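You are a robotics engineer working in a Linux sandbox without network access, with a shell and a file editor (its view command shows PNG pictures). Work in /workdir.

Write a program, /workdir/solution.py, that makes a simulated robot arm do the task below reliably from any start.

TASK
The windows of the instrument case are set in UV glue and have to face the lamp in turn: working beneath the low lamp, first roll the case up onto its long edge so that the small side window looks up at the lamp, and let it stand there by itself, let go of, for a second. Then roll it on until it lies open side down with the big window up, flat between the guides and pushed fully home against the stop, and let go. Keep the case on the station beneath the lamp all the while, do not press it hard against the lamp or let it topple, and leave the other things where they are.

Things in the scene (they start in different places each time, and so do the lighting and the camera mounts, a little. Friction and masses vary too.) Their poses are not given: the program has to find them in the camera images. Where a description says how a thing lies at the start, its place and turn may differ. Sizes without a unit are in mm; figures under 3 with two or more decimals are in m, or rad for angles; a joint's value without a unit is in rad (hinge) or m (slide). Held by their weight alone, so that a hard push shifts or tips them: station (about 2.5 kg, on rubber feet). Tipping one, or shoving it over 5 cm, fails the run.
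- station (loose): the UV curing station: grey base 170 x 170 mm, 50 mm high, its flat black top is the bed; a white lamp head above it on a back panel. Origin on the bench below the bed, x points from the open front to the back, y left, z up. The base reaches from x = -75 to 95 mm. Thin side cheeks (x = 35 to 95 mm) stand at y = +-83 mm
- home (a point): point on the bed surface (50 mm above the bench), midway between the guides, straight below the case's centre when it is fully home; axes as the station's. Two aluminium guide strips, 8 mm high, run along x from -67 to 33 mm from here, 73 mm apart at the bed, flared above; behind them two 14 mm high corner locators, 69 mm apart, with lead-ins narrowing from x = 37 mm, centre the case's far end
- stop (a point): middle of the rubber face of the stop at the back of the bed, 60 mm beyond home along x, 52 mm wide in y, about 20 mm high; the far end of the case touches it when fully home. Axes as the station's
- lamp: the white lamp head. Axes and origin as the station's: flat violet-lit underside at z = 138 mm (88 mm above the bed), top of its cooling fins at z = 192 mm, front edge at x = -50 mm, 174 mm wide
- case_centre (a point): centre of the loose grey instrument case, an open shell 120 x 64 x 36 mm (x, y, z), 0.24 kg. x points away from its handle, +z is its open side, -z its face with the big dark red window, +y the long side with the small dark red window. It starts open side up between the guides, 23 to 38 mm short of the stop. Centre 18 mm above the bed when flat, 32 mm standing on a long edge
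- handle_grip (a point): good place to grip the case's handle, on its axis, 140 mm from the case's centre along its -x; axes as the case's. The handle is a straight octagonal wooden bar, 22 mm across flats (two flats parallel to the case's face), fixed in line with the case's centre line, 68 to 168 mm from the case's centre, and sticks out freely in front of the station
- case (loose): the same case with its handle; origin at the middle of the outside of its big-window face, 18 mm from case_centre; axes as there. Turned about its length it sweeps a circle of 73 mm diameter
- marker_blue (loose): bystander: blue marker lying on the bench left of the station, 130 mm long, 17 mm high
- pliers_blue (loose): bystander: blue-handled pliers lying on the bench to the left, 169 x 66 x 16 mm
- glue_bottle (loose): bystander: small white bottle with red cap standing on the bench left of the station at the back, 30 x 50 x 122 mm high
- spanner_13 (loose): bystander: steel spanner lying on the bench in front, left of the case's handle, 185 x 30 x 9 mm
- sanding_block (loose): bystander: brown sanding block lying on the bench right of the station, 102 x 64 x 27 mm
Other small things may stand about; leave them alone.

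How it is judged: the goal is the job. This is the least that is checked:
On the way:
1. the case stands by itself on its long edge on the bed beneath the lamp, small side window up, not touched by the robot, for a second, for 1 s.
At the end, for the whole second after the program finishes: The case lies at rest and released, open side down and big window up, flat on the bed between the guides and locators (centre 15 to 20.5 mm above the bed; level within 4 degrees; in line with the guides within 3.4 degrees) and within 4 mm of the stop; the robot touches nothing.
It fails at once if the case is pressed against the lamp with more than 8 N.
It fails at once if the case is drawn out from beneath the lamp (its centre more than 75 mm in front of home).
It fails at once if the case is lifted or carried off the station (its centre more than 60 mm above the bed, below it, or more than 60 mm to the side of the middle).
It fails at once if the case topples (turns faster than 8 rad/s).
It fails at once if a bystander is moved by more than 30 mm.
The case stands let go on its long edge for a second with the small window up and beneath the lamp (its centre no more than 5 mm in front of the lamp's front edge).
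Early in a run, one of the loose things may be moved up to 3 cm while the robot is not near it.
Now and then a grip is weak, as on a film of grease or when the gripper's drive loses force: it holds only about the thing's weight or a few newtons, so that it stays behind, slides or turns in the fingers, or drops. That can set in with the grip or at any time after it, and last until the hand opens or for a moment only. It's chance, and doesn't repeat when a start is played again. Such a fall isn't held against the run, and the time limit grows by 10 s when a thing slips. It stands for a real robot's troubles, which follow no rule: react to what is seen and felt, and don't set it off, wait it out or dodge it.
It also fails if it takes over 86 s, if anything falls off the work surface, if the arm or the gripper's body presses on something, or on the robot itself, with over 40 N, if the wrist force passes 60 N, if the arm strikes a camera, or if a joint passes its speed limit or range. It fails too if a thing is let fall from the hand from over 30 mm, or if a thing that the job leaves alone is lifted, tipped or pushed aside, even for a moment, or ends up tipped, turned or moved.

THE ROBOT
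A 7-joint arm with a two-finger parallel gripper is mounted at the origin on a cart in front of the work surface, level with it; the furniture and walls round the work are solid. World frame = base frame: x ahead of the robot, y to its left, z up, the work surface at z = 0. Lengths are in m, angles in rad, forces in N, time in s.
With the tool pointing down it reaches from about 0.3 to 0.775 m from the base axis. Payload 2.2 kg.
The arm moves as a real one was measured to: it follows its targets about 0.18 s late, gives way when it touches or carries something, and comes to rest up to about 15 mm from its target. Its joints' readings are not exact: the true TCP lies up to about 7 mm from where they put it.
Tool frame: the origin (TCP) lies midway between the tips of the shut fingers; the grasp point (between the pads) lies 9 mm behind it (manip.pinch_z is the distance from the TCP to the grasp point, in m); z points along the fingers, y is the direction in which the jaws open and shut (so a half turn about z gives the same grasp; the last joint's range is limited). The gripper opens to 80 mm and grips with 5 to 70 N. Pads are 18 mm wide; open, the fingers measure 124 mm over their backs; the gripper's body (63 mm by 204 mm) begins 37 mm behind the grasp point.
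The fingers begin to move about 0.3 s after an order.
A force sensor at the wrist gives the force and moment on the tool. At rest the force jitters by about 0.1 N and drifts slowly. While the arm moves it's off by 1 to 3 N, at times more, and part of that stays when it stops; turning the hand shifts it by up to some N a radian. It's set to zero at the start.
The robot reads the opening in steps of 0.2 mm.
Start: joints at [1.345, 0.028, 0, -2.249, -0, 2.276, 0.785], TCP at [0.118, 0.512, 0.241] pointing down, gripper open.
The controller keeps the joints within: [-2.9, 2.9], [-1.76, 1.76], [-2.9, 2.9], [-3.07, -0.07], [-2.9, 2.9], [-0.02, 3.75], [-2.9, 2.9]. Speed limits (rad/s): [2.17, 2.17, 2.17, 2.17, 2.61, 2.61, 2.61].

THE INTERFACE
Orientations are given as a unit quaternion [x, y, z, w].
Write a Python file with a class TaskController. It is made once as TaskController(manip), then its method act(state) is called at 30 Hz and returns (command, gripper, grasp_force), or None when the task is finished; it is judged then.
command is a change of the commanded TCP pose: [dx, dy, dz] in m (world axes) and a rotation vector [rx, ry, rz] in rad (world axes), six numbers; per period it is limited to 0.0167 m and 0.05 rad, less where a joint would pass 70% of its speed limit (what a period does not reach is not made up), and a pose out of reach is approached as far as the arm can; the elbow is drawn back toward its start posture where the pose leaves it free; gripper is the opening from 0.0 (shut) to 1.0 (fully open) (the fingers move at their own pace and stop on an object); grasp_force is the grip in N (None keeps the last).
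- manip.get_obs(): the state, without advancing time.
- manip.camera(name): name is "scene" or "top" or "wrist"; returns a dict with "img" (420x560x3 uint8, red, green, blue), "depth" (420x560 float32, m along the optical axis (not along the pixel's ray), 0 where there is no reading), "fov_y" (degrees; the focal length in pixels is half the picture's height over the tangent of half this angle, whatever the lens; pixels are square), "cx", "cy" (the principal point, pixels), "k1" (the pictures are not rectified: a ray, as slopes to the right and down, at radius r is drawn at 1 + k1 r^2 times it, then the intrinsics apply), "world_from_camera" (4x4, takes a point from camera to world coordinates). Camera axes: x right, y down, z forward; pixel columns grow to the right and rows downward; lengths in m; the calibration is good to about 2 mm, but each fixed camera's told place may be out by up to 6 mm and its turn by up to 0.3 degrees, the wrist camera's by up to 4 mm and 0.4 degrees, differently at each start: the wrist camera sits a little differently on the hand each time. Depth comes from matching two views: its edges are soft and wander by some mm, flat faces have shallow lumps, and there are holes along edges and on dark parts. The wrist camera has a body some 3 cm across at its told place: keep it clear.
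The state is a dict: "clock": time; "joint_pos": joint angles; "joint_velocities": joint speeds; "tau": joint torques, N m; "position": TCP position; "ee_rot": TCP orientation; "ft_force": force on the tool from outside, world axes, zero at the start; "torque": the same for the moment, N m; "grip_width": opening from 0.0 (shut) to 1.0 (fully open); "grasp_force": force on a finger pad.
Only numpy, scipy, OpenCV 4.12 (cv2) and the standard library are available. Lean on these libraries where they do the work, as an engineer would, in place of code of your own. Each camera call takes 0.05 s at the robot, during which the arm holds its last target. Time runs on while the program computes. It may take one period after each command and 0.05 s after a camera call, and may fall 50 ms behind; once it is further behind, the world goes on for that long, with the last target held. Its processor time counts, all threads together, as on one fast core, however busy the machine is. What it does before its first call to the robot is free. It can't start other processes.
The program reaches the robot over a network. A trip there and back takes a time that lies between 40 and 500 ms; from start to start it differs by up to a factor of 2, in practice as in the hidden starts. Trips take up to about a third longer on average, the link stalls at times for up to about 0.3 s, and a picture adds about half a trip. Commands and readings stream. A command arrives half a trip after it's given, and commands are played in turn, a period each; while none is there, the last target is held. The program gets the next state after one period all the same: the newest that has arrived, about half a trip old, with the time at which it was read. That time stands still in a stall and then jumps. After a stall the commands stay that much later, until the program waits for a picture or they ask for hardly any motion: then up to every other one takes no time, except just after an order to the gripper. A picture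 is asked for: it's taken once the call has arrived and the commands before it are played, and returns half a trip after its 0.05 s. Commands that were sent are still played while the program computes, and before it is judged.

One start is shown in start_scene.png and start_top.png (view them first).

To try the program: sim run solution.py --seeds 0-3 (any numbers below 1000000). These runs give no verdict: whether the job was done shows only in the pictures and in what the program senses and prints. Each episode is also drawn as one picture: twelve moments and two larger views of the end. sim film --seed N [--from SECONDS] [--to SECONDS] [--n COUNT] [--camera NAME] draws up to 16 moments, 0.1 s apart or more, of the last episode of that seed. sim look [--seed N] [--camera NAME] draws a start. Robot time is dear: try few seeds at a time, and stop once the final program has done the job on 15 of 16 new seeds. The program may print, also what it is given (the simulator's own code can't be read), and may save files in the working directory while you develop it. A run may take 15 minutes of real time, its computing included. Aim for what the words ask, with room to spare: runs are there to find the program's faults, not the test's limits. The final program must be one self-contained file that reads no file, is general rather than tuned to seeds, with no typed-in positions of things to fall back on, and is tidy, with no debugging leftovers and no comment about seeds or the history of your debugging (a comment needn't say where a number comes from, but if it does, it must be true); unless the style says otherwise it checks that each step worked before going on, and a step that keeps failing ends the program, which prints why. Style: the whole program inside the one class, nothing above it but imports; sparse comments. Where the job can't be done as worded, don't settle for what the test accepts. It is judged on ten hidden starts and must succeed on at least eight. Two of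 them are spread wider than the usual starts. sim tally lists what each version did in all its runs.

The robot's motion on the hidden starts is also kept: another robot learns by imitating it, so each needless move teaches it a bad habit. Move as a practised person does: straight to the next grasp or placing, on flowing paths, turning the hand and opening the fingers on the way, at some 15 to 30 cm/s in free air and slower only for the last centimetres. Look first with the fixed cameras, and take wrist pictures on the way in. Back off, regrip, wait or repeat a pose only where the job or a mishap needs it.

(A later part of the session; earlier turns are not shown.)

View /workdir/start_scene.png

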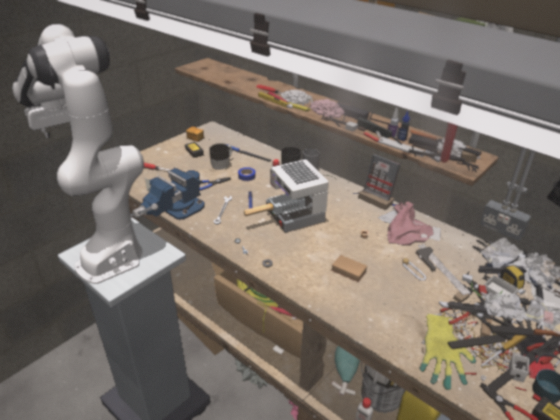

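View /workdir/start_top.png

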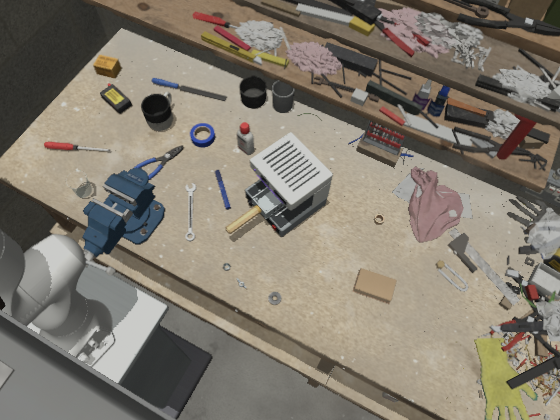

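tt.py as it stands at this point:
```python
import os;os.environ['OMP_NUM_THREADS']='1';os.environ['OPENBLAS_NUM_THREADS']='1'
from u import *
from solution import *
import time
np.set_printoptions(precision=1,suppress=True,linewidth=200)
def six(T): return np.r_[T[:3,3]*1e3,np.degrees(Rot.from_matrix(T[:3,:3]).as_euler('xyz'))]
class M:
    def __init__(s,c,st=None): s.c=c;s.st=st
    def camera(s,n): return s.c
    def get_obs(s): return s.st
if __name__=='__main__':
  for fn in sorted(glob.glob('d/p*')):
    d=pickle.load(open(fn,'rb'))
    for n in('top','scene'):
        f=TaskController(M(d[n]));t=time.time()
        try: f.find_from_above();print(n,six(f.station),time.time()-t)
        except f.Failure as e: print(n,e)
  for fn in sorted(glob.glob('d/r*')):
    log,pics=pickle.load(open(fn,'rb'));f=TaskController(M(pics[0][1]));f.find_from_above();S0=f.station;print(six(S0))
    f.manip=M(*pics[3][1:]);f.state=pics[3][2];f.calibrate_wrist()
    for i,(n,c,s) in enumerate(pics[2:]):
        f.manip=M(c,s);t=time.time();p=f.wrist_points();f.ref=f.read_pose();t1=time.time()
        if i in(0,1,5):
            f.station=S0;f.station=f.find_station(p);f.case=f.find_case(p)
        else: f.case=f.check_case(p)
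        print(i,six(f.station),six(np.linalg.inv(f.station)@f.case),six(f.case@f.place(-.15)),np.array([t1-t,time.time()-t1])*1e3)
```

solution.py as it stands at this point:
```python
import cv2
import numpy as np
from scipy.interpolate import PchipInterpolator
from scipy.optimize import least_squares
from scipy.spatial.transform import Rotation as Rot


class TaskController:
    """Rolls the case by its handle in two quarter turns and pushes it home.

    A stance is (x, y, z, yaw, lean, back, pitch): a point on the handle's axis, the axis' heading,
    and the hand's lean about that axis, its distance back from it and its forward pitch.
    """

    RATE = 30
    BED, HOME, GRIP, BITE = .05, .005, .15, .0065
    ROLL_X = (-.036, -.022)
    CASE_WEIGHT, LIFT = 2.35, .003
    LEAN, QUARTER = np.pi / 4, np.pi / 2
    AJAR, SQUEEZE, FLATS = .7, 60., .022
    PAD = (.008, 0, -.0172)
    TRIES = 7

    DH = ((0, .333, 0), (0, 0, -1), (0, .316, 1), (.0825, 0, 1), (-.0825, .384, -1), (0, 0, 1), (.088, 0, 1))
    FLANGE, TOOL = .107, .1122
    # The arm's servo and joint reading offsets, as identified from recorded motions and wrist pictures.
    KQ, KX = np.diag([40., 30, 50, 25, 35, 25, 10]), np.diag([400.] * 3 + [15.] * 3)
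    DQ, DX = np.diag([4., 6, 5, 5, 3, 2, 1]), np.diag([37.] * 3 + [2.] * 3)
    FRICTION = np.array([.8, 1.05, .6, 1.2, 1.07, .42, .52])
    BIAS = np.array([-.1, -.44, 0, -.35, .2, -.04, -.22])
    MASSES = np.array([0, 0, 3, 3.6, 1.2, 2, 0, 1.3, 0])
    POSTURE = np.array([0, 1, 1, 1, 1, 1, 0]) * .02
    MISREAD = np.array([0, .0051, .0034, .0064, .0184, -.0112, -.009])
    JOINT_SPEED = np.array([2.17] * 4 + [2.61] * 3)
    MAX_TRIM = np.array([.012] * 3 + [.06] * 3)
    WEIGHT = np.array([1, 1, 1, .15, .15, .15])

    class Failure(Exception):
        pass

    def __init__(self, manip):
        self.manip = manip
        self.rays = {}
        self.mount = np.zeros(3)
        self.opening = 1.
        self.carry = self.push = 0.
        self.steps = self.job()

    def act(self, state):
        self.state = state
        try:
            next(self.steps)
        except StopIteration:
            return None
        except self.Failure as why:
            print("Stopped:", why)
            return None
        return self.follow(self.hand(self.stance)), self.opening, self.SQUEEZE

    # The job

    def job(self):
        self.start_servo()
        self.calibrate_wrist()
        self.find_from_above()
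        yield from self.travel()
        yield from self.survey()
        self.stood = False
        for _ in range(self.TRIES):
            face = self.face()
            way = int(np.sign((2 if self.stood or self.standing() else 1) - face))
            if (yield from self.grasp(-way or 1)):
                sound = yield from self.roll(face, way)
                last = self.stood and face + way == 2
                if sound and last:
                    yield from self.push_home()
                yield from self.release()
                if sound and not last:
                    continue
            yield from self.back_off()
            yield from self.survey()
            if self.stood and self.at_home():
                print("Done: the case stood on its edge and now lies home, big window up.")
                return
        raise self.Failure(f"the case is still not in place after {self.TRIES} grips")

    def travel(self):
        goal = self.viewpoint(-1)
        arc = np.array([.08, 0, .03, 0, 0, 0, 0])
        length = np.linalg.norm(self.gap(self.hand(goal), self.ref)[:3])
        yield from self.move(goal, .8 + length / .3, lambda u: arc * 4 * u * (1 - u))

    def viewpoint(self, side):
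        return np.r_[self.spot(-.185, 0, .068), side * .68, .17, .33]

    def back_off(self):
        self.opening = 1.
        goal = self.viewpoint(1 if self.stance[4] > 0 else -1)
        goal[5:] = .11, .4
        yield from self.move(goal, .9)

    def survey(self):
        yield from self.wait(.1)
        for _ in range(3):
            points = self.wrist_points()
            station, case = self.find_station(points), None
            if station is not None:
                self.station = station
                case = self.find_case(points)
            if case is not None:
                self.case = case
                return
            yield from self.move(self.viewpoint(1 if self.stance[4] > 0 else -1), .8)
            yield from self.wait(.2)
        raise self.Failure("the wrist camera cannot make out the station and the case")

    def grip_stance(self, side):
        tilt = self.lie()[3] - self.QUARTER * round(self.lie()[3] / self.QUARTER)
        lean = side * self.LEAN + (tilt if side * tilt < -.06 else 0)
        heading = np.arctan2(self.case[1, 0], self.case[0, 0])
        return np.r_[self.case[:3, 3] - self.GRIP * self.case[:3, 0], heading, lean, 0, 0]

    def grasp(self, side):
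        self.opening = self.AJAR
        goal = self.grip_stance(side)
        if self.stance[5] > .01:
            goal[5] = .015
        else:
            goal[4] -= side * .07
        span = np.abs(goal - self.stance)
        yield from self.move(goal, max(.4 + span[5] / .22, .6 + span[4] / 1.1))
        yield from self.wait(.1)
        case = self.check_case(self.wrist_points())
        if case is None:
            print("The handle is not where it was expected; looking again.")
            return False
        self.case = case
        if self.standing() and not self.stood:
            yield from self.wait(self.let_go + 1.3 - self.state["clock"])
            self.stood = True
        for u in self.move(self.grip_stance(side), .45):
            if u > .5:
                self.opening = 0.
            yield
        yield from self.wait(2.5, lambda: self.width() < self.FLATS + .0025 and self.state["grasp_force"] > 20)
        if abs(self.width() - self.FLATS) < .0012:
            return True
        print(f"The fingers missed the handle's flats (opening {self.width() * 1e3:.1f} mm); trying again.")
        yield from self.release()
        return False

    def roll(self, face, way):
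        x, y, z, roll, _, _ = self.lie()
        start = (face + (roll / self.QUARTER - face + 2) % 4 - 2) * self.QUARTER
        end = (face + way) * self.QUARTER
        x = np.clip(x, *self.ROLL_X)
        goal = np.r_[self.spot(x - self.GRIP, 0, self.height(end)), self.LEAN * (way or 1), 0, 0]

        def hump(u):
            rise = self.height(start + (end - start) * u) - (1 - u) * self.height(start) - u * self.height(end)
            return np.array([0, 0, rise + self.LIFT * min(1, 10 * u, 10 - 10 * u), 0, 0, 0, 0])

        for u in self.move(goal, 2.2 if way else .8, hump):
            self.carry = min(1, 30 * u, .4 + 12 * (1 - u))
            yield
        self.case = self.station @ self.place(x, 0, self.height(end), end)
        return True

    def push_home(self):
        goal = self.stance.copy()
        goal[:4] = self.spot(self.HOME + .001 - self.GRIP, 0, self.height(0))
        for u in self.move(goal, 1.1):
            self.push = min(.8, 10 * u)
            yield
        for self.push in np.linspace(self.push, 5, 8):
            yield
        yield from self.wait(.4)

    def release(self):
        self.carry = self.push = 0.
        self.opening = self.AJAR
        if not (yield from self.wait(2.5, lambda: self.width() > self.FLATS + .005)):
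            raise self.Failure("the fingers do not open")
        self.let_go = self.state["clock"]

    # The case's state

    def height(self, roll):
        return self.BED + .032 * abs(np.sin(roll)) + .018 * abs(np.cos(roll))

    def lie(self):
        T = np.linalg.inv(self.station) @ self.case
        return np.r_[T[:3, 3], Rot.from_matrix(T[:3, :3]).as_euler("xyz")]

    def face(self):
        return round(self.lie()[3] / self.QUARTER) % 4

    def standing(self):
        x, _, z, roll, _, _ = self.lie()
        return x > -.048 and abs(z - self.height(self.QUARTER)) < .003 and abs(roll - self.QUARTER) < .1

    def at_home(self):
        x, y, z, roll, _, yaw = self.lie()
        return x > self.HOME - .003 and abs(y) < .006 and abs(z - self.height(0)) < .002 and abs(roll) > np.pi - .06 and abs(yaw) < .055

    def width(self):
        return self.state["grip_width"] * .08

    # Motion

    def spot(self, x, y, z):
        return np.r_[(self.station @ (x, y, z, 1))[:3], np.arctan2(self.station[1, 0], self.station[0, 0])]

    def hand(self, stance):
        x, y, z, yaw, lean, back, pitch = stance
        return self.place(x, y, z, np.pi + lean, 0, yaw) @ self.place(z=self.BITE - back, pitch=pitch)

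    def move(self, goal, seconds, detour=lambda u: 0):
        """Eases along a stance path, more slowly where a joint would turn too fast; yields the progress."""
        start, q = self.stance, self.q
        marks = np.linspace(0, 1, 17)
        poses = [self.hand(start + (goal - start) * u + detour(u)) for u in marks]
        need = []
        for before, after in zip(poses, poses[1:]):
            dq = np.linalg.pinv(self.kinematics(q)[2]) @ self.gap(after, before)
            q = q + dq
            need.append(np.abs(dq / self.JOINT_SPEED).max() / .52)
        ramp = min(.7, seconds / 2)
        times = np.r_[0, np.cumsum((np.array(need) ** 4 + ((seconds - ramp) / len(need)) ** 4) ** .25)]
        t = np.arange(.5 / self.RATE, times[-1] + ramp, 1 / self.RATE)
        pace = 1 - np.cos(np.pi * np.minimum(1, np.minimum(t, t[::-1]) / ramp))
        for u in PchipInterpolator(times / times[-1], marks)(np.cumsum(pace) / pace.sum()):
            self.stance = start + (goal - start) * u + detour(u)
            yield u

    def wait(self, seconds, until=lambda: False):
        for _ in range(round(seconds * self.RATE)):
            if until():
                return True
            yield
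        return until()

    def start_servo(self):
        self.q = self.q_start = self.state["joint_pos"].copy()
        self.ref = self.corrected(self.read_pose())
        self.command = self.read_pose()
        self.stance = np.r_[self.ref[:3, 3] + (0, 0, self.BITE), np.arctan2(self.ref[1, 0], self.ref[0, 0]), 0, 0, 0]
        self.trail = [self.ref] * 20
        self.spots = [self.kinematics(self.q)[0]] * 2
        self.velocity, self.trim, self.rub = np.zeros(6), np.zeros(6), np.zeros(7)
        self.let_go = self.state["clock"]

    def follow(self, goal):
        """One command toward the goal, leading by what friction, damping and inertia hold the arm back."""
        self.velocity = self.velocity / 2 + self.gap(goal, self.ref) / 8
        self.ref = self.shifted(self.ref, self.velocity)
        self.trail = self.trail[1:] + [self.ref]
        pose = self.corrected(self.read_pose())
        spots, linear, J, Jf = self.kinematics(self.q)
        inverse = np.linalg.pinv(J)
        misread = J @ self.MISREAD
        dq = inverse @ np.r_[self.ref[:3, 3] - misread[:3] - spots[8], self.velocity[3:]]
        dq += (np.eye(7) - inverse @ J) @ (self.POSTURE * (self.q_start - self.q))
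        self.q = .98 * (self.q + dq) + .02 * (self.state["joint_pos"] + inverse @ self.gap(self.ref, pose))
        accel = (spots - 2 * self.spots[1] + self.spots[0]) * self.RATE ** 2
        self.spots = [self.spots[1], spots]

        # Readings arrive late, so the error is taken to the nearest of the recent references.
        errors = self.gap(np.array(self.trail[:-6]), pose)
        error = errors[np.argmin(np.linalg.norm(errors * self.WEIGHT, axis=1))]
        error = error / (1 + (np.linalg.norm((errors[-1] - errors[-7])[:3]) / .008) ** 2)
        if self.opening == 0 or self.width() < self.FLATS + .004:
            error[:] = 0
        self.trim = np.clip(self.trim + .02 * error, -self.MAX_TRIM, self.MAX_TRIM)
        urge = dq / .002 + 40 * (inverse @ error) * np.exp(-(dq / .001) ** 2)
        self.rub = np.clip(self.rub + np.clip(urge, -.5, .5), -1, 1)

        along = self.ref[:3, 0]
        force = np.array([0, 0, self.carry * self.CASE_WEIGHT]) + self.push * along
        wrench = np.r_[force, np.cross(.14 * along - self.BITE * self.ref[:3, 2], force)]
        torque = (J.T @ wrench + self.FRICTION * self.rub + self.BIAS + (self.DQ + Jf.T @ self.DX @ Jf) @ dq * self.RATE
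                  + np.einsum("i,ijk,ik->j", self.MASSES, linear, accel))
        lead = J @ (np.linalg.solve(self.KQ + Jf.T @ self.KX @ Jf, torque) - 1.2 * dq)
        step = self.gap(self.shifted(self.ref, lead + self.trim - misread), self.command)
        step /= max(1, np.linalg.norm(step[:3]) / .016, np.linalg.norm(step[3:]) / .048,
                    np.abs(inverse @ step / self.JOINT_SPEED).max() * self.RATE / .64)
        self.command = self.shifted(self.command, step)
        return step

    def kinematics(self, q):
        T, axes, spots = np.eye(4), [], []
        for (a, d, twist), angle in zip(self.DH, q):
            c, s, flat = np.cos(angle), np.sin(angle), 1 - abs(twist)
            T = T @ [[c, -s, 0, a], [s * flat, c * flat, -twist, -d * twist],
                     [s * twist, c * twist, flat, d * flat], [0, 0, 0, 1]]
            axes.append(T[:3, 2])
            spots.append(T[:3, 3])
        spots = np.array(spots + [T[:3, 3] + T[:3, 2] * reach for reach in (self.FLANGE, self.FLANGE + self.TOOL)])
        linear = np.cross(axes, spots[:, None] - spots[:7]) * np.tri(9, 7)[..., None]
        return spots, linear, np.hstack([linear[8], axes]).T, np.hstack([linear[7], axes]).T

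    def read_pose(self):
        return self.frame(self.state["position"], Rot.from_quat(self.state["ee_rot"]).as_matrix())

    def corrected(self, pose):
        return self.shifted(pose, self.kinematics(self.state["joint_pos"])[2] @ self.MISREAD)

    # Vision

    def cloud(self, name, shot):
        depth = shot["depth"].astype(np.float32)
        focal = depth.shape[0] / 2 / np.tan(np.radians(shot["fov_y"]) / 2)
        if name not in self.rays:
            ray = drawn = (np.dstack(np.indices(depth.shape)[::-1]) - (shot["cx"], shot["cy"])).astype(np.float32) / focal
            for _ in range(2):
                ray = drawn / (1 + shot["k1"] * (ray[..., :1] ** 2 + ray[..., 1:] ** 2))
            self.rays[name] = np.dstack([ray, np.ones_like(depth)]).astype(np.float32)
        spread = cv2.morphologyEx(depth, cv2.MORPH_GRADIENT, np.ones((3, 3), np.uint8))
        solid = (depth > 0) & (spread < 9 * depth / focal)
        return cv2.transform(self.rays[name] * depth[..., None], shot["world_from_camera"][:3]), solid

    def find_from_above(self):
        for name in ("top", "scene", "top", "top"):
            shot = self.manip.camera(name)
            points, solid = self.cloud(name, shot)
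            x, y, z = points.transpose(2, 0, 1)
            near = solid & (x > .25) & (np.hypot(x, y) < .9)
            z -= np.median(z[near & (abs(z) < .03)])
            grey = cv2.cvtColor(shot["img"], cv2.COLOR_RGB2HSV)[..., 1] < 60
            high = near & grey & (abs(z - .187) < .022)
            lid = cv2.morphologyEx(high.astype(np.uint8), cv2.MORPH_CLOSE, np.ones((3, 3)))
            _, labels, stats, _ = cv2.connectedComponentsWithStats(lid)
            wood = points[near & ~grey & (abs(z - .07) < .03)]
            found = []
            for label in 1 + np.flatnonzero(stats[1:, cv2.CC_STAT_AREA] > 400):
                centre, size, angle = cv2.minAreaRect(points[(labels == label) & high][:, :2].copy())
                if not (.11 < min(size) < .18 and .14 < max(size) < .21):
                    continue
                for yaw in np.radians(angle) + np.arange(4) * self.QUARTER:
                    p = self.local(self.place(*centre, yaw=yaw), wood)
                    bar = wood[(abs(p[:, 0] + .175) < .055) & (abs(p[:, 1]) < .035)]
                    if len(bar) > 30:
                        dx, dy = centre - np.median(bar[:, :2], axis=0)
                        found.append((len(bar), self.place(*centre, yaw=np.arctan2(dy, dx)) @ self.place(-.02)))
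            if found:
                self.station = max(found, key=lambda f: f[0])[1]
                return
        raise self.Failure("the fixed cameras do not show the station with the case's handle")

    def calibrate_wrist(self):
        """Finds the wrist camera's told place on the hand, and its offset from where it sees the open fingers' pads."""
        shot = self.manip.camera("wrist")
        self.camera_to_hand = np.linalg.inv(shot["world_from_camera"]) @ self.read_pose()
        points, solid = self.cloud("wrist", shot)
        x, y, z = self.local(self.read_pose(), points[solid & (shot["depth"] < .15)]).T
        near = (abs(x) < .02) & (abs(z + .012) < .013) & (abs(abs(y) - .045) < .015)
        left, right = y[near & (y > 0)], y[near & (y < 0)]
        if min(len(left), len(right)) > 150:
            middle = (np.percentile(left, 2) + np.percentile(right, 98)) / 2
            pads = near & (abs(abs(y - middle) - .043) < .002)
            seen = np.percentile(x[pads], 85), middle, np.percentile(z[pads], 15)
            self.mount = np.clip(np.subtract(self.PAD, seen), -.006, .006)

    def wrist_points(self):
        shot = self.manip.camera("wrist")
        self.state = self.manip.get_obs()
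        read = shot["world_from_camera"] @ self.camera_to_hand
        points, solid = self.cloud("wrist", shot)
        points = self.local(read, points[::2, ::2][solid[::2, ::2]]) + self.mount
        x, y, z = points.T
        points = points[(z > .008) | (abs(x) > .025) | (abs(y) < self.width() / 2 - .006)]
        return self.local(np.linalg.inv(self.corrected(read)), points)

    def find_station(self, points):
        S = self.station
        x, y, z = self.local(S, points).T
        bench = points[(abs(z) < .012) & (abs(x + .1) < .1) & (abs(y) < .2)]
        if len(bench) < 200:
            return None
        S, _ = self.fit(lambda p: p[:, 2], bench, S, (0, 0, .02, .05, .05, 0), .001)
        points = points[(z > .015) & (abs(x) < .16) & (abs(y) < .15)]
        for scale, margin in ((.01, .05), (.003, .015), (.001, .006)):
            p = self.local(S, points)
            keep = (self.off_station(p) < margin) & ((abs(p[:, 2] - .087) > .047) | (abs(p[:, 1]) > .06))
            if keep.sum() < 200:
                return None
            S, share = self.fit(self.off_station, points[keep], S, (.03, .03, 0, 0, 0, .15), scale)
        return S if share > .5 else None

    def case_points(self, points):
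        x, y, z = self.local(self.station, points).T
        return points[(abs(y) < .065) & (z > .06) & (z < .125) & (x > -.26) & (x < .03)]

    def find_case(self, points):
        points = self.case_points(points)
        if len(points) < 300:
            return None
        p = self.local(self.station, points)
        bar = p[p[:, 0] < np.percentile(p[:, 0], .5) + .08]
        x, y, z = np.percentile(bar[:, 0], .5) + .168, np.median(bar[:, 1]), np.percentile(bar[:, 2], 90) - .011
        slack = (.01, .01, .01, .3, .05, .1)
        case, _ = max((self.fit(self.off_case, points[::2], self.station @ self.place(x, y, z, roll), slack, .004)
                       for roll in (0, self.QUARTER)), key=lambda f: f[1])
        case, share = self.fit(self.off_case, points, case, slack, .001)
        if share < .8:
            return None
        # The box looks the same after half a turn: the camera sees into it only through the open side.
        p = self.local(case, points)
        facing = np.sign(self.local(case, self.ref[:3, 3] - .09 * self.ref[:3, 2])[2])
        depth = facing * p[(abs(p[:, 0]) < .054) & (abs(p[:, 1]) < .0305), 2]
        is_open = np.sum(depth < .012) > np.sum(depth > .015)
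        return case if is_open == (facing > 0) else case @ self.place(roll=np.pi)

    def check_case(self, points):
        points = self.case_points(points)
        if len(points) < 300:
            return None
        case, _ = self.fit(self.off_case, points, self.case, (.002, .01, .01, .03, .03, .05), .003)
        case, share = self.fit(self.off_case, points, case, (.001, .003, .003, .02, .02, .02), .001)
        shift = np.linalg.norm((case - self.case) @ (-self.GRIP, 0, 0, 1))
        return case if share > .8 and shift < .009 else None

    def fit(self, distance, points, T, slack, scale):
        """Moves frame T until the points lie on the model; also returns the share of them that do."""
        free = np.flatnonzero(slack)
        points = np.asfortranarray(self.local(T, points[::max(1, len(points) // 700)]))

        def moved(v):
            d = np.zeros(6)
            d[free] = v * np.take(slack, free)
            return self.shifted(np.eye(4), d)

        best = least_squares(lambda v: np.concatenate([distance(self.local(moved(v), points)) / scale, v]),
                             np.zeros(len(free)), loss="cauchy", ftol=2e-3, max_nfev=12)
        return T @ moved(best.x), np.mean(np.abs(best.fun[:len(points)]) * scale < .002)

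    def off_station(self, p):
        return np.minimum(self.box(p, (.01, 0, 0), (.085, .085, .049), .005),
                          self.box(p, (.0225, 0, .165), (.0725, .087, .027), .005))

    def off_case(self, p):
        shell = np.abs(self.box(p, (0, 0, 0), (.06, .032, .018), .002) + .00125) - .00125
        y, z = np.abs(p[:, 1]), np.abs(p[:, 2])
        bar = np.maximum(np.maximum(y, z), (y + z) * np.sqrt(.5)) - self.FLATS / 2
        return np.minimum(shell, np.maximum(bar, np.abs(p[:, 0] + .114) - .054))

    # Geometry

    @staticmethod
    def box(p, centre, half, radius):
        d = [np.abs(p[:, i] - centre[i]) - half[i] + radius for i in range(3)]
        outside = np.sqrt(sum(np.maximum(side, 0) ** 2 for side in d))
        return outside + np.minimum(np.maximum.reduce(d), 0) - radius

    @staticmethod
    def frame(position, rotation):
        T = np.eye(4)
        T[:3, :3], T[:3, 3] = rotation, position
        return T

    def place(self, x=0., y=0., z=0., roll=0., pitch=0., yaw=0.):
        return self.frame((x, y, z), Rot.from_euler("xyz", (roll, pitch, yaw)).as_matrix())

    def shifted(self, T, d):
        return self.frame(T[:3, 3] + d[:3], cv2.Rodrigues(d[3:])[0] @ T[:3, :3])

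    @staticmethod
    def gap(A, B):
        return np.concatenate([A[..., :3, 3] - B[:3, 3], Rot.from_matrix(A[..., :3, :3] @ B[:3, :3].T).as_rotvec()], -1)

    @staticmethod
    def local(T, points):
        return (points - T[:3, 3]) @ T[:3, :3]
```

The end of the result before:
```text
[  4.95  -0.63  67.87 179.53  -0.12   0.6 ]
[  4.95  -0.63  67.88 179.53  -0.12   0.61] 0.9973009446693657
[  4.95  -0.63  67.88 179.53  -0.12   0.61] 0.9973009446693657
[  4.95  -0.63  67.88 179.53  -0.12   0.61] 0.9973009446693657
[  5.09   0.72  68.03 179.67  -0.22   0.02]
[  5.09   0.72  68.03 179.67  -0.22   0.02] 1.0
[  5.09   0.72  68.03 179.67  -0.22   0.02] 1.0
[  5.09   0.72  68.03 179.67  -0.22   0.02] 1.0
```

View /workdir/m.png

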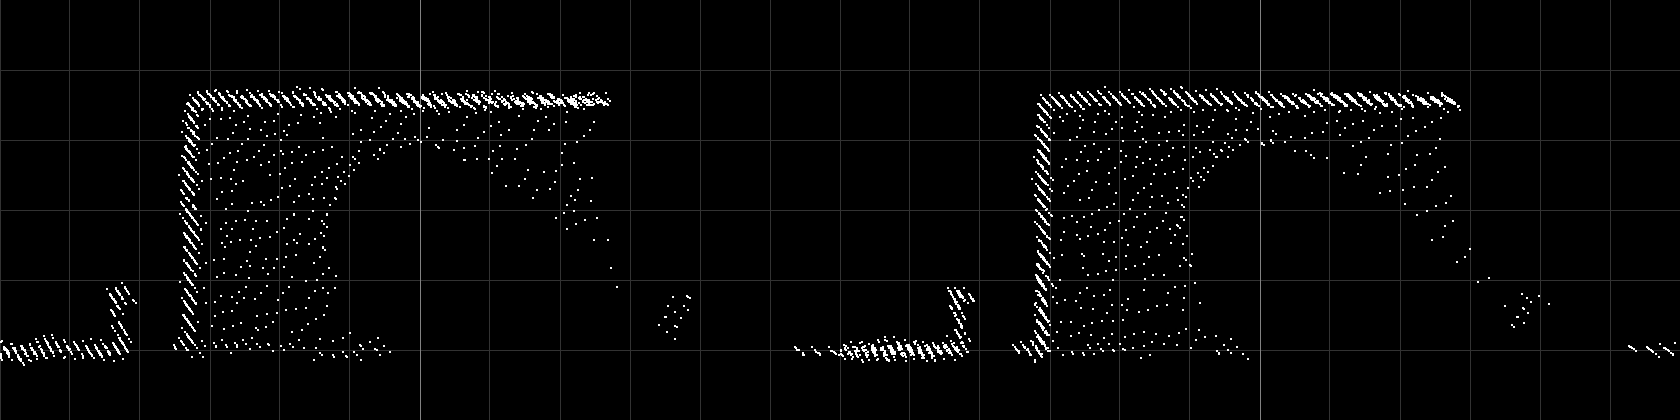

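```bash
cd /workdir; python3 - <<'E'
exec(open('ed.py').read())
rep("    BED, HOME, GRIP, BITE = .05, .005, .15, .0065","    BED, HOME, LANE, HEADROOM = .05, .005, .0365, .088\n    GRIP, BITE = .15, .0075")
rep("    CASE_WEIGHT, LIFT = 2.35, .003\n","    CASE_HALF, WALL, CASE_WEIGHT = np.array([.06, .032, .018]), .003, 2.35\n    DROOP = np.array([0, .002, 0, .012])\n")
rep("TRIES = 7","TRIES = 9")
rep("    class Failure(Exception):\n        pass\n","    class Failure(Exception):\n        pass\n\n    class Slip(Exception):\n        pass\n")
rep("        self.carry = self.push = 0.\n        self.steps","        self.support = self.push = 0.\n        self.stood = False\n        self.steps")
rep("self.carry * self.CASE","self.support * self.CASE")
block("        self.stood = False\n        for _","    def travel",'''        for _ in range(self.TRIES):
            if (yield from self.handle_once()):
                continue
            yield from self.back_off()
            yield from self.survey()
            if self.stood and self.at_home():
                print("Done: the case stood on its edge and now lies home, big window up.")
                return
        raise self.Failure(f"the case is still not in place after {self.TRIES} grips")

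    def handle_once(self):
        """One grip, from closing to opening. True if the next one can follow without a look from afar."""
        face = self.face()
        way = int(np.sign((2 if self.stood or self.standing() else 1) - face))
        side = -way or 1
        if not (yield from self.grasp(side)):
            return False
        pushed = False
        try:
            if not self.in_lane() or way and self.lie()[0] > self.ROLL_X[1] + .007:
                yield from self.carry(face, .012)
            if side * self.stance[4] > self.LEAN - .1:
                if way:
                    yield from self.carry(face + way, .001)
                if self.stood and face + way == 2:
                    yield from self.push_home()
                    pushed = True
        except self.Slip:
            print("The grip gave way; setting the case down to take hold again.")
            if not (yield from self.set_down()):
                return False
        yield from self.release()
        return not pushed

''')
rep("        self.opening = 1.\n        goal = self.viewpoint","        self.opening = self.AJAR\n        self.support = self.push = 0.\n        goal = self.viewpoint")
block("    def grip_stance","    def grasp",'''    def grip_stance(self, side):
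        tilt = self.tilt(self.face())
        if abs(tilt) < .06:
            lean = side * self.LEAN
        else:
            lean = tilt + (side * self.LEAN if side * tilt < 0 else 0)
        heading = np.arctan2(self.case[1, 0], self.case[0, 0])
        return np.r_[self.case[:3, 3] - self.GRIP * self.case[:3, 0], heading, lean, 0, 0]

''')
rep("            goal[4] -= side * .07\n","            goal[4] += np.clip(self.stance[4] - goal[4], -.07, .07)\n")
block("        yield from self.wait(2.5, lambda: self.width() < self.FLATS + .0025","    # The case's state",'''        yield from self.wait(2.5, lambda: self.width() < self.FLATS + .0025 and self.state["grasp_force"] > .5)
        yield from self.wait(.07)
        miss = np.linalg.norm(self.gap(self.ref, self.corrected(self.read_pose()))[:3])
        if abs(self.width() - self.FLATS) < .0015 and miss < .006:
            return True
        print(f"The fingers missed the handle's flats (opening {self.width() * 1e3:.1f} mm); trying again.")
        yield from self.release()
        return False

    def feel(self):
        if self.state["grasp_force"] < self.SQUEEZE / 2 or abs(self.width() - self.FLATS) > .0015:
            raise self.Slip

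    def carry(self, face, lift):
        """Turns the held case onto a face, midway between the guides and clear of the locators."""
        x = np.clip(self.lie()[0], *self.ROLL_X)
        turn = -self.tilt(face)
        goal = np.r_[self.spot(x - self.GRIP, 0, self.height(face * self.QUARTER)), 0, 0, 0]
        goal[4] = self.LEAN * np.clip(round((self.stance[4] + turn) / self.LEAN), -1, 1)
        # The case creeps a little in the fingers as it is rolled, so the hand aims off the other way.
        goal[:4] += turn / self.QUARTER * np.r_[self.station[:3, :3] @ self.DROOP[:3], self.DROOP[3]]
        for u in self.move(goal, 2.2 if abs(turn) > 1 else 1.4, self.over_corner(face, lift)):
            self.support = min(1, .7 + 25 * lift) * min(1, 30 * u, .3 + 12 * (1 - u))
            self.feel()
            yield
        self.case = self.station @ self.place(x, 0, self.height(face * self.QUARTER), face * self.QUARTER)

    def over_corner(self, face, lift):
        end = face * self.QUARTER
        start = end + self.tilt(face)

        def detour(u):
            height = self.height(start + (end - start) * u)
            rise = min(lift, (self.HEADROOM - 2 * (height - self.BED)) / 2) * min(1, 10 * u, 10 - 10 * u)
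            return np.eye(7)[2] * (height + rise - (1 - u) * self.height(start) - u * self.height(end))

        return detour

    def push_home(self):
        start = self.stance
        goal = np.r_[start[:4] + self.spot(self.HOME + .001, 0, self.height(0)) - self.spot(*self.lie()[:3]), start[4:]]
        free = self.state["ft_force"].copy()
        for u in self.move(goal, 1.1):
            self.push = min(1, 10 * u)
            self.feel()
            yield

        def felt_home():
            along = self.station[:3, 0]
            short = self.gap(self.ref, self.corrected(self.read_pose()))[:3] @ along
            return short < .003 and (free - self.state["ft_force"]) @ along > 3 or short < -.005

        for tick in range(45):
            self.push = min(self.push + .5, 5 if tick < 22 else 9)
            self.feel()
            yield
            if tick > 8 and felt_home():
                return

    def set_down(self):
        """After a slip: sees how the case now sits in the fingers and lowers it onto a face. False if it is lost."""
        self.support = self.push = 0.
        expected = self.lie()[3] + self.stance[4] - self.held_lean
        case = None
        if self.width() > self.FLATS - .003:
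            yield from self.wait(.1)
            case = self.find_held_case(self.wrist_points(), expected)
        if case is None or self.width() < self.FLATS - .003:
            return False
        self.case = case
        roll = self.lie()[3]
        below = int(np.floor(roll / self.QUARTER))
        falls_on = self.height(roll + .01) < self.height(roll)
        for face in (below + falls_on, below + 1 - falls_on):
            turn = -self.tilt(face)
            if abs(self.stance[4] + turn) < self.LEAN + .1:
                break
        x, y = self.lie()[:2]
        goal = self.stance.copy()
        goal[2] = self.spot(x - self.GRIP, y, self.height(face * self.QUARTER))[2]
        goal[4] = np.clip(goal[4] + turn, -self.LEAN, self.LEAN)
        for _ in self.move(goal, .4 + 1.2 * abs(turn), self.over_corner(face, 0)):
            if self.width() < self.FLATS - .003:
                return False
            yield
        self.case = self.station @ self.place(x, y, self.height(face * self.QUARTER), face * self.QUARTER, 0, self.lie()[5])
        return True

    def release(self):
        self.support = self.push = 0.
        self.opening = self.AJAR
        if not (yield from self.wait(2.5, lambda: self.width() > self.FLATS + .005)):
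            raise self.Failure("the fingers do not open")
        self.let_go = self.state["clock"]

''')
rep("    def standing(self):",'''    def tilt(self, face):
        return (self.lie()[3] - face * self.QUARTER + np.pi) % (2 * np.pi) - np.pi

    def in_lane(self):
        _, y, z, _, _, yaw = self.lie()
        face = self.face()
        reach = abs(y) + abs(yaw) * self.CASE_HALF[0] + self.CASE_HALF[1 + face % 2]
        return reach < self.LANE + .005 and abs(self.tilt(face)) < .06 and z < self.height(face * self.QUARTER) + .004

    def standing(self):''')
# push: centred goal after a fresh grip, aim-off kept after a roll
rep('''        start = self.stance
        goal = np.r_[start[:4] + self.spot(self.HOME + .001, 0, self.height(0)) - self.spot(*self.lie()[:3]), start[4:]]
''','''        goal = self.stance.copy()
        goal[:4] += self.spot(self.HOME + .001 - self.GRIP, 0, self.height(0)) - self.grip_stance(1)[:4]
''')
rep("        self.case = self.station @ self.place(x, 0, self.height(face * self.QUARTER), face * self.QUARTER)\n","        self.case = self.station @ self.place(x, 0, self.height(face * self.QUARTER), face * self.QUARTER)\n        self.held_lean = self.stance[4]\n")
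rep("        miss = np.linalg","        self.held_lean = self.stance[4]\n        miss = np.linalg")
rep("self.place(-.02)","self.place(-.014)")
rep("(abs(y) < .065) & (z > .06)","(abs(y) < .1) & (z > .061)")
rep("        return self.local(np.linalg.inv(self.corrected(read)), points)","        self.eye = shot[\"world_from_camera\"][:3, 3]\n        return self.local(np.linalg.inv(self.corrected(read)), points)")
block("        case, _ = max((self.fit(","    def fit(",'''        case, _ = max((self.fit_case(points[::2], self.station @ self.place(x, y, z, roll), slack, .004)
                       for roll in (0, self.QUARTER)), key=lambda f: f[1])
        case, share = self.fit_case(points, case, slack, .001)
        if share < .8:
            return None
        # The box looks the same after half a turn: the camera sees into it only through the open side.
        p = self.local(case, points)
        facing = np.sign(self.local(case, self.eye)[2])
        level = facing * p[(abs(p[:, 0]) < .054) & (abs(p[:, 1]) < .0305), 2]
        is_open = np.sum(level < .012) > np.sum(level > .015)
        return case if is_open == (facing > 0) else case @ self.place(roll=np.pi)

    def check_case(self, points):
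        points = self.case_points(points)
        if len(points) < 300:
            return None
        case, _ = self.fit_case(points, self.case, (.002, .01, .01, .03, .03, .05), .003)
        case, share = self.fit_case(points, case, (.001, .003, .003, .02, .02, .02), .001)
        shift = (case - self.case) @ (-self.GRIP, 0, 0, 1)
        return case if share > .8 and np.linalg.norm(shift) < .012 and abs(shift[2]) < .006 else None

    def find_held_case(self, points, roll):
        points = self.case_points(points)
        if len(points) < 300:
            return None
        case = self.place(*self.stance[:3], roll, 0, self.stance[3]) @ self.place(self.GRIP)
        case, _ = self.fit_case(points, case, (.005, .02, .02, .001, .1, .1), .003)
        p = self.local(case, points)
        shell = points[(p[:, 0] > -.063) & (np.hypot(p[:, 1], p[:, 2]) > .015) & (np.hypot(p[:, 1], p[:, 2]) < .039)]

        def support(T):
            return np.exp(-(self.case_model(T)(self.local(T, shell)) / .001) ** 2).sum()

        turns = sorted(np.arange(-1.55, 1.56, .05), key=abs)
        return max((case @ self.place(roll=turn) for turn in turns), key=support)

    def fit_case(self, points, T, slack, scale):
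        return self.fit(self.case_model(T), points, T, slack, scale)

''')
block("    def off_case","    # Geometry",'''    def case_model(self, T):
        """Distance from the case's surface, with the walls that face away from the camera seen from inside."""
        eye = self.local(T, self.eye)
        low = -self.CASE_HALF + self.WALL * (eye > -self.CASE_HALF)
        high = self.CASE_HALF - self.WALL * (eye < self.CASE_HALF)

        def distance(p):
            y, z = np.abs(p[:, 1]), np.abs(p[:, 2])
            bar = np.maximum(np.maximum(y, z), (y + z) * np.sqrt(.5)) - self.FLATS / 2
            return np.minimum(self.box(p, (high + low) / 2, (high - low) / 2, .002),
                              np.maximum(bar, np.abs(p[:, 0] + .114) - .054))

        return distance

''')
save()
E
cat > to.py <<'E'
from tt import *
import sys
from multiprocessing import Pool
def one(fn):
    rng=np.random.default_rng(0);o=[]
    log,pics,S=pickle.load(open(fn,'rb'))
    f=TaskController(M(*pics[0][1:3]));f.state=pics[0][2];f.calibrate_wrist()
    for i,(n,c,st,S0,C0,ref) in enumerate(pics[2:]):
        if n!='wrist':continue
        f.manip=M(c,st);f.station=S0;f.case=C0;p=f.wrist_points();f.ref=ref
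        g=f.local(S0,ref[:3,3])
        if np.hypot(g[1],g[2]-.07)>.06:
            S=f.station=f.find_station(p);C=f.find_case(p);E=[]
            for k in range(8):
                a=rng.uniform(0,7);f.station=S@f.place(.045*np.cos(a),.045*np.sin(a),0,0,0,rng.uniform(-.15,.15));f.station[2]=(0,0,1,0);f.station[:2,2]=0
                s=f.find_station(p);E.append(np.full(6,99.) if s is None else six(np.linalg.inv(S)@s))
            o.append(f'{i} far {six(np.linalg.inv(S)@C)} perturbed {np.abs(E).max(1)}')
        else:
            C=f.check_case(p)
            if C is None:o.append('none');continue
            f.case=C;r=f.lie()[3];f.stance=f.grip_stance(1)+[0,0,.008,0,0,0,0];E=[]
            for d in(0,.4,-.8,.8,1.3): f.case=f.find_held_case(p,r+d);E.append(np.degrees(f.lie()[3]-r))
            o.append(f'{i} near {six(np.linalg.inv(S0)@C)} held {np.array(E)}')
    return fn+'\n'+'\n'.join(o)
for r in Pool(4).map(one,sorted(glob.glob('d/s*'))[int(sys.argv[1]):]):print(r)
E
python3 to.py 2
```

```text
d/s1799219021814.pkl
0 far [-23.3   0.9  67.2  -0.1   0.3  -0.8] perturbed [ 0.   0.2  0.4  0.1 99.   0.1  0.   0.2]
1 near [-23.6  -0.4  67.    0.5  -0.1  -0.9] held [-0.1  2.8 -0.1  2.8 -0.1]
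2 near [-23.8  -6.   81.2  90.2  -0.2  -1.5] held [-0.1 -0.1 -0.1 -0.1 -0.1]
3 far [  5.    0.8  67.7 179.6   0.1   0.4] perturbed [0.2 0.1 0.1 0.1 0.1 0.2 0.1 0.3]
d/s1799219282573.pkl
0 far [-29.2   1.4  67.5  -0.7   0.3   0.4] perturbed [0.1 0.2 0.1 0.1 0.1 0.2 0.1 0.1]
1 near [-29.1  -0.4  67.1  -0.5  -0.1   0.2] held [-0.1 -3.  -0.1 -3.  -0.1]
2 near [-29.5  -4.2  81.2  90.3  -0.1  -1. ] held [-0.1 -0.1 -0.1 -0.1 -0.1]
3 far [  4.8   1.6  68.3 179.9  -0.2   1. ] perturbed [0.1 0.1 0.2 0.2 0.1 0.1 0.1 0.1]
d/s1799219284095.pkl
0 far [-31.    0.7  68.7   0.1   0.1  -0.7] perturbed [0.1 0.1 0.  0.1 0.1 0.1 0.1 0.1]
1 near [-31.8  -0.   69.8   0.3  -0.2  -0.9] held [-0.2  2.7 -0.2 -0.2 -0.2]
2 near [-31.3  -6.4  84.2  90.4  -0.4  -1.4] held [-0.2 -0.2 -0.2 -0.2 -0.2]
3 far [   4.7    1.8   69.2 -179.8   -0.2    0.7] perturbed [0.2 0.1 0.2 0.2 0.1 0.3 0.3 0.1]
d/s1799219293660.pkl
0 far [-30.6   2.5  68.2  -0.2   0.2  -0.9] perturbed [ 0.2  0.1  0.1  0.2 99.   0.1  0.2  0.1]
1 near [-30.4   2.9  67.9  -0.8  -0.1  -0.8] held [ 0.2 -2.7  0.2 -2.7 -2.7]
2 near [-34.1  -6.3  81.7  90.2  -0.   -1. ] held [0.2 0.2 0.2 0.2 0.2]
3 far [   5.1   -0.1   68.4 -179.9    0.1    0.4] perturbed [0.1 0.1 0.1 0.1 0.2 0.1 0.  0.2]
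d/s1799219413049.pkl
0 far [-31.3   2.7  67.9  -0.    0.   -1.3] perturbed [0.3 0.1 0.2 0.2 0.2 0.2 0.2 0.2]
1 near [-32.3   2.4  67.2  -0.3  -0.2  -1.2] held [ 0.2 -2.7  0.2 -2.7  0.2]
none
3 far [-32.6   3.4  68.    0.1  -0.    3.6] perturbed [0.2 0.1 0.1 0.1 0.1 0.2 0.1 0.2]
4 near [-33.3   3.8  67.4  -0.   -0.1   3.7] held [0.2 0.2 0.2 0.2 0.2]
5 near [-35.   -4.3  81.4  90.7  -0.1  -0.9] held [0.2 0.2 0.2 0.2 0.2]
6 far [  5.2  -3.1  68.4 179.8  -0.2   0. ] perturbed [ 0.1 99.  99.   0.1  0.1  0.1 99.   0.1]
d/s1799219455145.pkl
0 far [-24.3  -1.5  68.7  -0.6  -0.1   0.8] perturbed [0.3 0.3 0.4 0.2 0.3 0.4 0.2 0.2]
1 near [-24.   -1.5  68.9  -0.1  -0.3   0.7] held [0.1 0.1 0.1 0.1 3. ]
2 near [-24.3  -7.5  83.   90.1  -0.3  -1.5] held [0.1 0.1 0.1 0.1 0.1]
3 far [   5.     1.7   68.9 -179.9   -0.2    0.7] perturbed [0.1 0.2 0.  0.1 0.1 0.  0.1 0.1]
d/s1799219457217.pkl
0 far [-20.6   1.2  68.4   0.1   0.2  -0.7] perturbed [ 0.   0.2  0.3  0.3 99.   0.1  0.1  0.1]
1 near [-21.3   0.7  69.7  -0.4  -0.1  -0.7] held [-0.3 -0.3 -0.3 -0.3 -0.3]
2 near [-23.3  -8.6  84.3  90.2  -0.3  -1.8] held [-0.3 -0.3 -0.3 -0.3 -0.3]
3 far [  5.    1.6  69.  179.5  -0.2   0.8] perturbed [0.3 0.3 0.3 0.2 0.2 0.3 0.2 0.2]
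d/s1799219519252.pkl
0 far [-23.8   0.1  67.7   0.1   0.2  -0.4] perturbed [ 0.2  0.   0.1  0.3 99.   0.2  0.3  0.1]
1 near [-23.2  -1.9  67.5   0.2  -0.3  -0.7] held [-0.3  2.6 -0.3  2.6  2.6]
2 near [-24.8  -3.9  81.6  89.9  -0.4  -1.2] held [-0.3 -0.3 -0.3 -0.3 -0.3]
3 far [  5.   -0.5  68.1 179.5  -0.2   0.6] perturbed [0.2 0.2 0.1 0.1 0.1 0.2 0.1 0. ]
4 near [  5.1  -1.5  66.9 179.8   0.    0.2] held [-0.3 -0.3 -0.3 -0.3 -0.3]
5 far [  5.1   0.9  67.9 179.8  -0.2   0.2] perturbed [ 0.2 99.  99.   0.1  0.2  0.2 99.   0.1]
d/s1799219566479.pkl
0 far [-29.5   0.6  67.9  -0.6   0.2   0.6] perturbed [ 0.1  0.2  0.1  0.  99.   0.2  0.2  0.2]
1 near [-30.3   0.   67.9   0.7  -0.2   0.4] held [0.1 2.9 0.1 2.9 0.1]
2 near [-30.8  -4.7  81.8  89.9  -0.2  -1.3] held [0.1 0.1 0.1 0.1 0.1]
3 far [  5.3   0.3  68.5 179.7  -0.2   0.2] perturbed [0.1 0.2 0.1 0.2 0.1 0.3 0.2 0.2]
```

```bash
cd /workdir; python3 - <<'E'
exec(open('ed.py').read())
rep("            if not self.in_lane() or way and self.lie()[0] > self.ROLL_X[1] + .007:\n","            in_locators = self.lie()[0] > self.ROLL_X[1] + .007\n            if not self.in_lane() or (in_locators if way else face != 2):\n")
rep("abs(z - self.height(self.QUARTER)) < .003","abs(z - self.height(self.QUARTER)) < .006")
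block("        x, y, z, roll, _, yaw = self.lie()\n        return x > self.HOME","    def width",'''        x, y, z, _, pitch, yaw = self.lie()
        flat = abs(z - self.height(0)) < .0025 and np.hypot(self.tilt(2), pitch) < .05
        return flat and x > self.HOME - .0025 and abs(y) < .006 and abs(yaw) < .052

''')
rep("        self.case = case\n        if self.standing()","        self.case = case\n        if self.in_lane():\n            self.station[2, 3] += np.clip(self.lie()[2] - self.height(self.face() * self.QUARTER), -.002, .002)\n        if self.standing()")
block("        for scale, margin in ((.01, .05)","    def case_points",'''        for dx, dy in ((0, 0), (-.03, 0), (0, .03), (0, -.03), (.03, 0)):
            T, share = S @ self.place(dx, dy), 0
            for scale, margin in ((.01, .05), (.003, .015), (.001, .006)):
                p = self.local(T, points)
                keep = (self.off_station(p) < margin) & ((abs(p[:, 2] - .087) > .047) | (abs(p[:, 1]) > .06))
                if keep.sum() < 200:
                    break
                T, share = self.fit(self.off_station, points[keep], T, (.03, .03, 0, 0, 0, .15), scale)
            else:
                if share > .5:
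                    return T
        return None

''')
save()
E
python3 to.py 6 | grep far
cat > inj.py <<'E'

Base2=TaskController
class TaskController(Base2):
    n=0;bad=None
    def carry(s,face,lift):
        s.n+=1;yield from super().carry(face,lift)
    def act(s,st):
        c=super().act(st)
        if c is None: return c
        N,LEAN,KIND=PLAN
        if s.bad is None and s.n==N and s.opening==0 and np.degrees(s.stance[4])>LEAN: s.bad=st['clock'];print('%.1f inject'%s.bad,PLAN)
        if s.bad and s.opening>0: s.bad=0
        if s.bad:
            if KIND=='weak': return c[0],c[1],5.
            if st['clock']<s.bad+KIND: return c[0],.34,c[2]
        return c
E
i=20; for p in "1,-20,'weak'" "2,-25,'weak'" "1,5,.3" "2,-20,.25"; do (cat dev.py inj.py; echo "PLAN=($p)") > inj$i.py; sim run inj$i.py --seeds $i; i=$((i+1)); done
```

```text
0 far [-31.3   2.7  67.9  -0.    0.   -1.3] perturbed [0.3 0.1 0.2 0.2 0.2 0.2 0.2 0.2]
3 far [-32.6   3.4  68.    0.1  -0.    3.6] perturbed [0.2 0.1 0.1 0.1 0.1 0.2 0.1 0.2]
6 far [  5.2  -3.1  68.4 179.8  -0.2   0. ] perturbed [0.1 0.1 0.1 0.1 0.1 0.1 0.1 0.1]
0 far [-24.3  -1.5  68.7  -0.6  -0.1   0.8] perturbed [0.3 0.3 0.4 0.2 0.3 0.4 0.2 0.2]
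3 far [   5.     1.7   68.9 -179.9   -0.2    0.7] perturbed [0.1 0.2 0.  0.1 0.1 0.  0.1 0.1]
0 far [-20.6   1.2  68.4   0.1   0.2  -0.7] perturbed [0.  0.2 0.3 0.3 0.1 0.1 0.1 0.1]
3 far [  5.    1.6  69.  179.5  -0.2   0.8] perturbed [0.3 0.3 0.3 0.2 0.2 0.3 0.2 0.2]
0 far [-23.8   0.1  67.7   0.1   0.2  -0.4] perturbed [0.2 0.  0.1 0.3 0.2 0.2 0.3 0.1]
3 far [  5.   -0.5  68.1 179.5  -0.2   0.6] perturbed [0.2 0.2 0.1 0.1 0.1 0.2 0.1 0. ]
5 far [  5.1   0.9  67.9 179.8  -0.2   0.2] perturbed [0.2 0.2 0.3 0.1 0.2 0.2 0.1 0.1]
0 far [-29.5   0.6  67.9  -0.6   0.2   0.6] perturbed [0.1 0.2 0.1 0.  0.2 0.2 0.2 0.2]
3 far [  5.3   0.3  68.5 179.7  -0.2   0.2] perturbed [0.1 0.2 0.1 0.2 0.1 0.3 0.2 0.2]
seed 20: ran (34.32 s, 0.08 s of it while the program computed)
  peaks (forces smoothed over 0.04 s; joint_speed as a share of its limit): {'wrist_N': 12.91, 'joint_speed': 0.55}
  printed:
    4.2 survey dS [-1.3 10.1  0.8  0.1  0.   0. ] S [ 515.  -319.5    0.8    0.1    0.   -24. ] C [-26.9  -0.8  68.1  -0.3   0.    0.9]
    5.7 check [-26.8  -1.4  68.    0.2  -0.2   1. ]
    7.6 inject (1, -20, 'weak')
    The grip gave way; setting the case down to take hold again.
    9.2 release: width 21.3..22.6 force 5..60
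    10.8 check [-28.2   3.9  68.1   0.2  -0.2   0.2]
    14.8 release: width 21.3..21.3 force 60..60
    18.4 check [-29.3  -1.   82.   89.9  -0.2  -0.3]
    25.0 release: width 21.3..21.3 force 60..60
    27.2 survey dS [ 5.3  1.9  0.2 -0.1 -0.1 -1.1] S [ 520.6 -319.9    1.     0.    -0.1  -25.1] C [ -6.6   0.7  68.6 179.7  -0.1   2.1]
    28.4 check [ -6.6   0.2  68.2 179.6  -0.1   2. ]
    31.0 release: width 21.3..21.3 force 60..60
    32.9 survey dS [ 0.   0.1 -0.2  0.   0.   0. ] S [ 520.7 -319.8    1.1    0.    -0.1  -25. ] C [  4.9   0.7  68.7 180.   -0.2  -0. ]
    Done: the case stood on its edge and now lies home, big window up.
    /workdir/d/s1799220120353.pkl
seed 20 drawn, picture: /workdir/pics/film_21_20.png
1 run
seed 21: ran (33.44 s, 0.13 s of it while the program computed)
  peaks (forces smoothed over 0.04 s; joint_speed as a share of its limit): {'wrist_N': 13.52, 'joint_speed': 0.56}
  printed:
    3.8 survey dS [-1.1 -1.9  1.1 -0.1 -0.2  3.3] S [ 532.2 -254.4    1.1   -0.1   -0.2  -31.4] C [-23.5   2.8  68.3  -0.2   0.   -1. ]
    5.3 check [-24.1   2.6  68.2   0.1  -0.1  -0.9]
    9.3 release: width 21.3..21.3 force 60..60
    13.1 check [-25.5  -2.8  82.1  90.2  -0.2  -0.4]
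    14.9 inject (2, -25, 'weak')
    The grip gave way; setting the case down to take hold again.
    16.4 release: width 21.3..23.0 force 5..60
    17.9 check [-25.3   4.2  81.9  89.5  -0.1   0.3]
    24.5 release: width 21.3..21.3 force 60..60
    26.4 survey dS [ 6.2  0.5 -0.2 -0.  -0.1 -1.4] S [ 537.8 -257.2    1.1   -0.2   -0.3  -32.8] C [  -6.8    1.    68.5 -180.     0.1    2.1]
    27.6 check [ -7.2   1.1  68.8 179.5  -0.2   2.2]
    30.2 release: width 21.3..21.3 force 60..60
    32.0 survey dS [-0.   0.3 -0.8 -0.   0.  -0.1] S [ 538.  -256.9    1.1   -0.2   -0.3  -32.8] C [  5.    0.8  68.6 179.8  -0.    0.3]
    Done: the case stood on its edge and now lies home, big window up.
    /workdir/d/s1799220425562.pkl
seed 21 drawn, picture: /workdir/pics/film_22_21.png
1 run
seed 22: ran (32.83 s, 0.17 s of it while the program computed)
  peaks (forces smoothed over 0.04 s; joint_speed as a share of its limit): {'wrist_N': 11.54, 'joint_speed': 0.62}
  printed:
    4.2 survey dS [ 3.   5.9  2.4 -0.1 -0.2  1.4] S [ 558.  -319.6    2.4   -0.1   -0.2  -21.2] C [-26.1   2.9  68.   -0.1   0.1   0.6]
    6.0 check [-26.8   2.6  67.1   0.2  -0.    0.6]
    8.8 inject (1, 5, 0.3)
    The grip gave way; setting the case down to take hold again.
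    11.3 survey dS [-1.2 -0.8  0.9  0.  -0.2 -1. ] S [ 556.6 -319.9    2.4   -0.1   -0.5  -22.2] C [-23.6  12.4  73.6  10.4  -0.3  -0.3]
    14.5 check [-23.1  14.6  72.6   9.   -0.    0.3]
    19.8 release: width 21.3..21.3 force 60..60
    23.3 check [-24.1   0.7  81.5  90.1   0.1   0.1]
    29.4 release: width 21.3..21.3 force 47..60
    31.4 survey dS [ 1.3 -0.1  0.4 -0.   0.   0.1] S [ 557.8 -320.5    2.4   -0.1   -0.5  -22.1] C [  4.4   1.8  68.4 179.8  -0.2   0.1]
    Done: the case stood on its edge and now lies home, big window up.
    /workdir/d/s1799220741965.pkl
seed 22 drawn, picture: /workdir/pics/film_23_22.png
1 run
seed 23: ran (30.4 s, 0.12 s of it while the program computed)
  peaks (forces smoothed over 0.04 s; joint_speed as a share of its limit): {'wrist_N': 12.8, 'joint_speed': 0.56}
  printed:
    4.2 survey dS [-6.3  8.4  1.3 -0.1 -0.3 -0.2] S [ 572.3 -237.9    1.3   -0.1   -0.3  -31.3] C [-23.6   2.1  68.2   0.    0.1  -0.5]
    5.8 check [-23.4   1.9  67.9   0.1   0.   -0.5]
    9.8 release: width 21.3..21.3 force 60..60
    13.8 check [-23.6  -5.4  82.4  89.6  -0.1  -1.3]
    15.8 inject (2, -20, 0.25)
    The grip gave way; setting the case down to take hold again.
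    17.4 release: width 21.3..26.4 force 0..60
    20.3 check [-25.3  11.3  81.9  90.1  -0.    4.8]
    26.7 release: width 21.3..21.3 force 60..60
    28.9 survey dS [ 0.9  0.8 -1.1  0.1  0.4  0.1] S [ 573.6 -237.6    0.4   -0.     0.1  -31.3] C [  5.1   1.3  68.8 179.9  -0.2   0.2]
    Done: the case stood on its edge and now lies home, big window up.
    /workdir/d/s1799221002153.pkl
seed 23 drawn, picture: /workdir/pics/film_24_23.png
1 run
```

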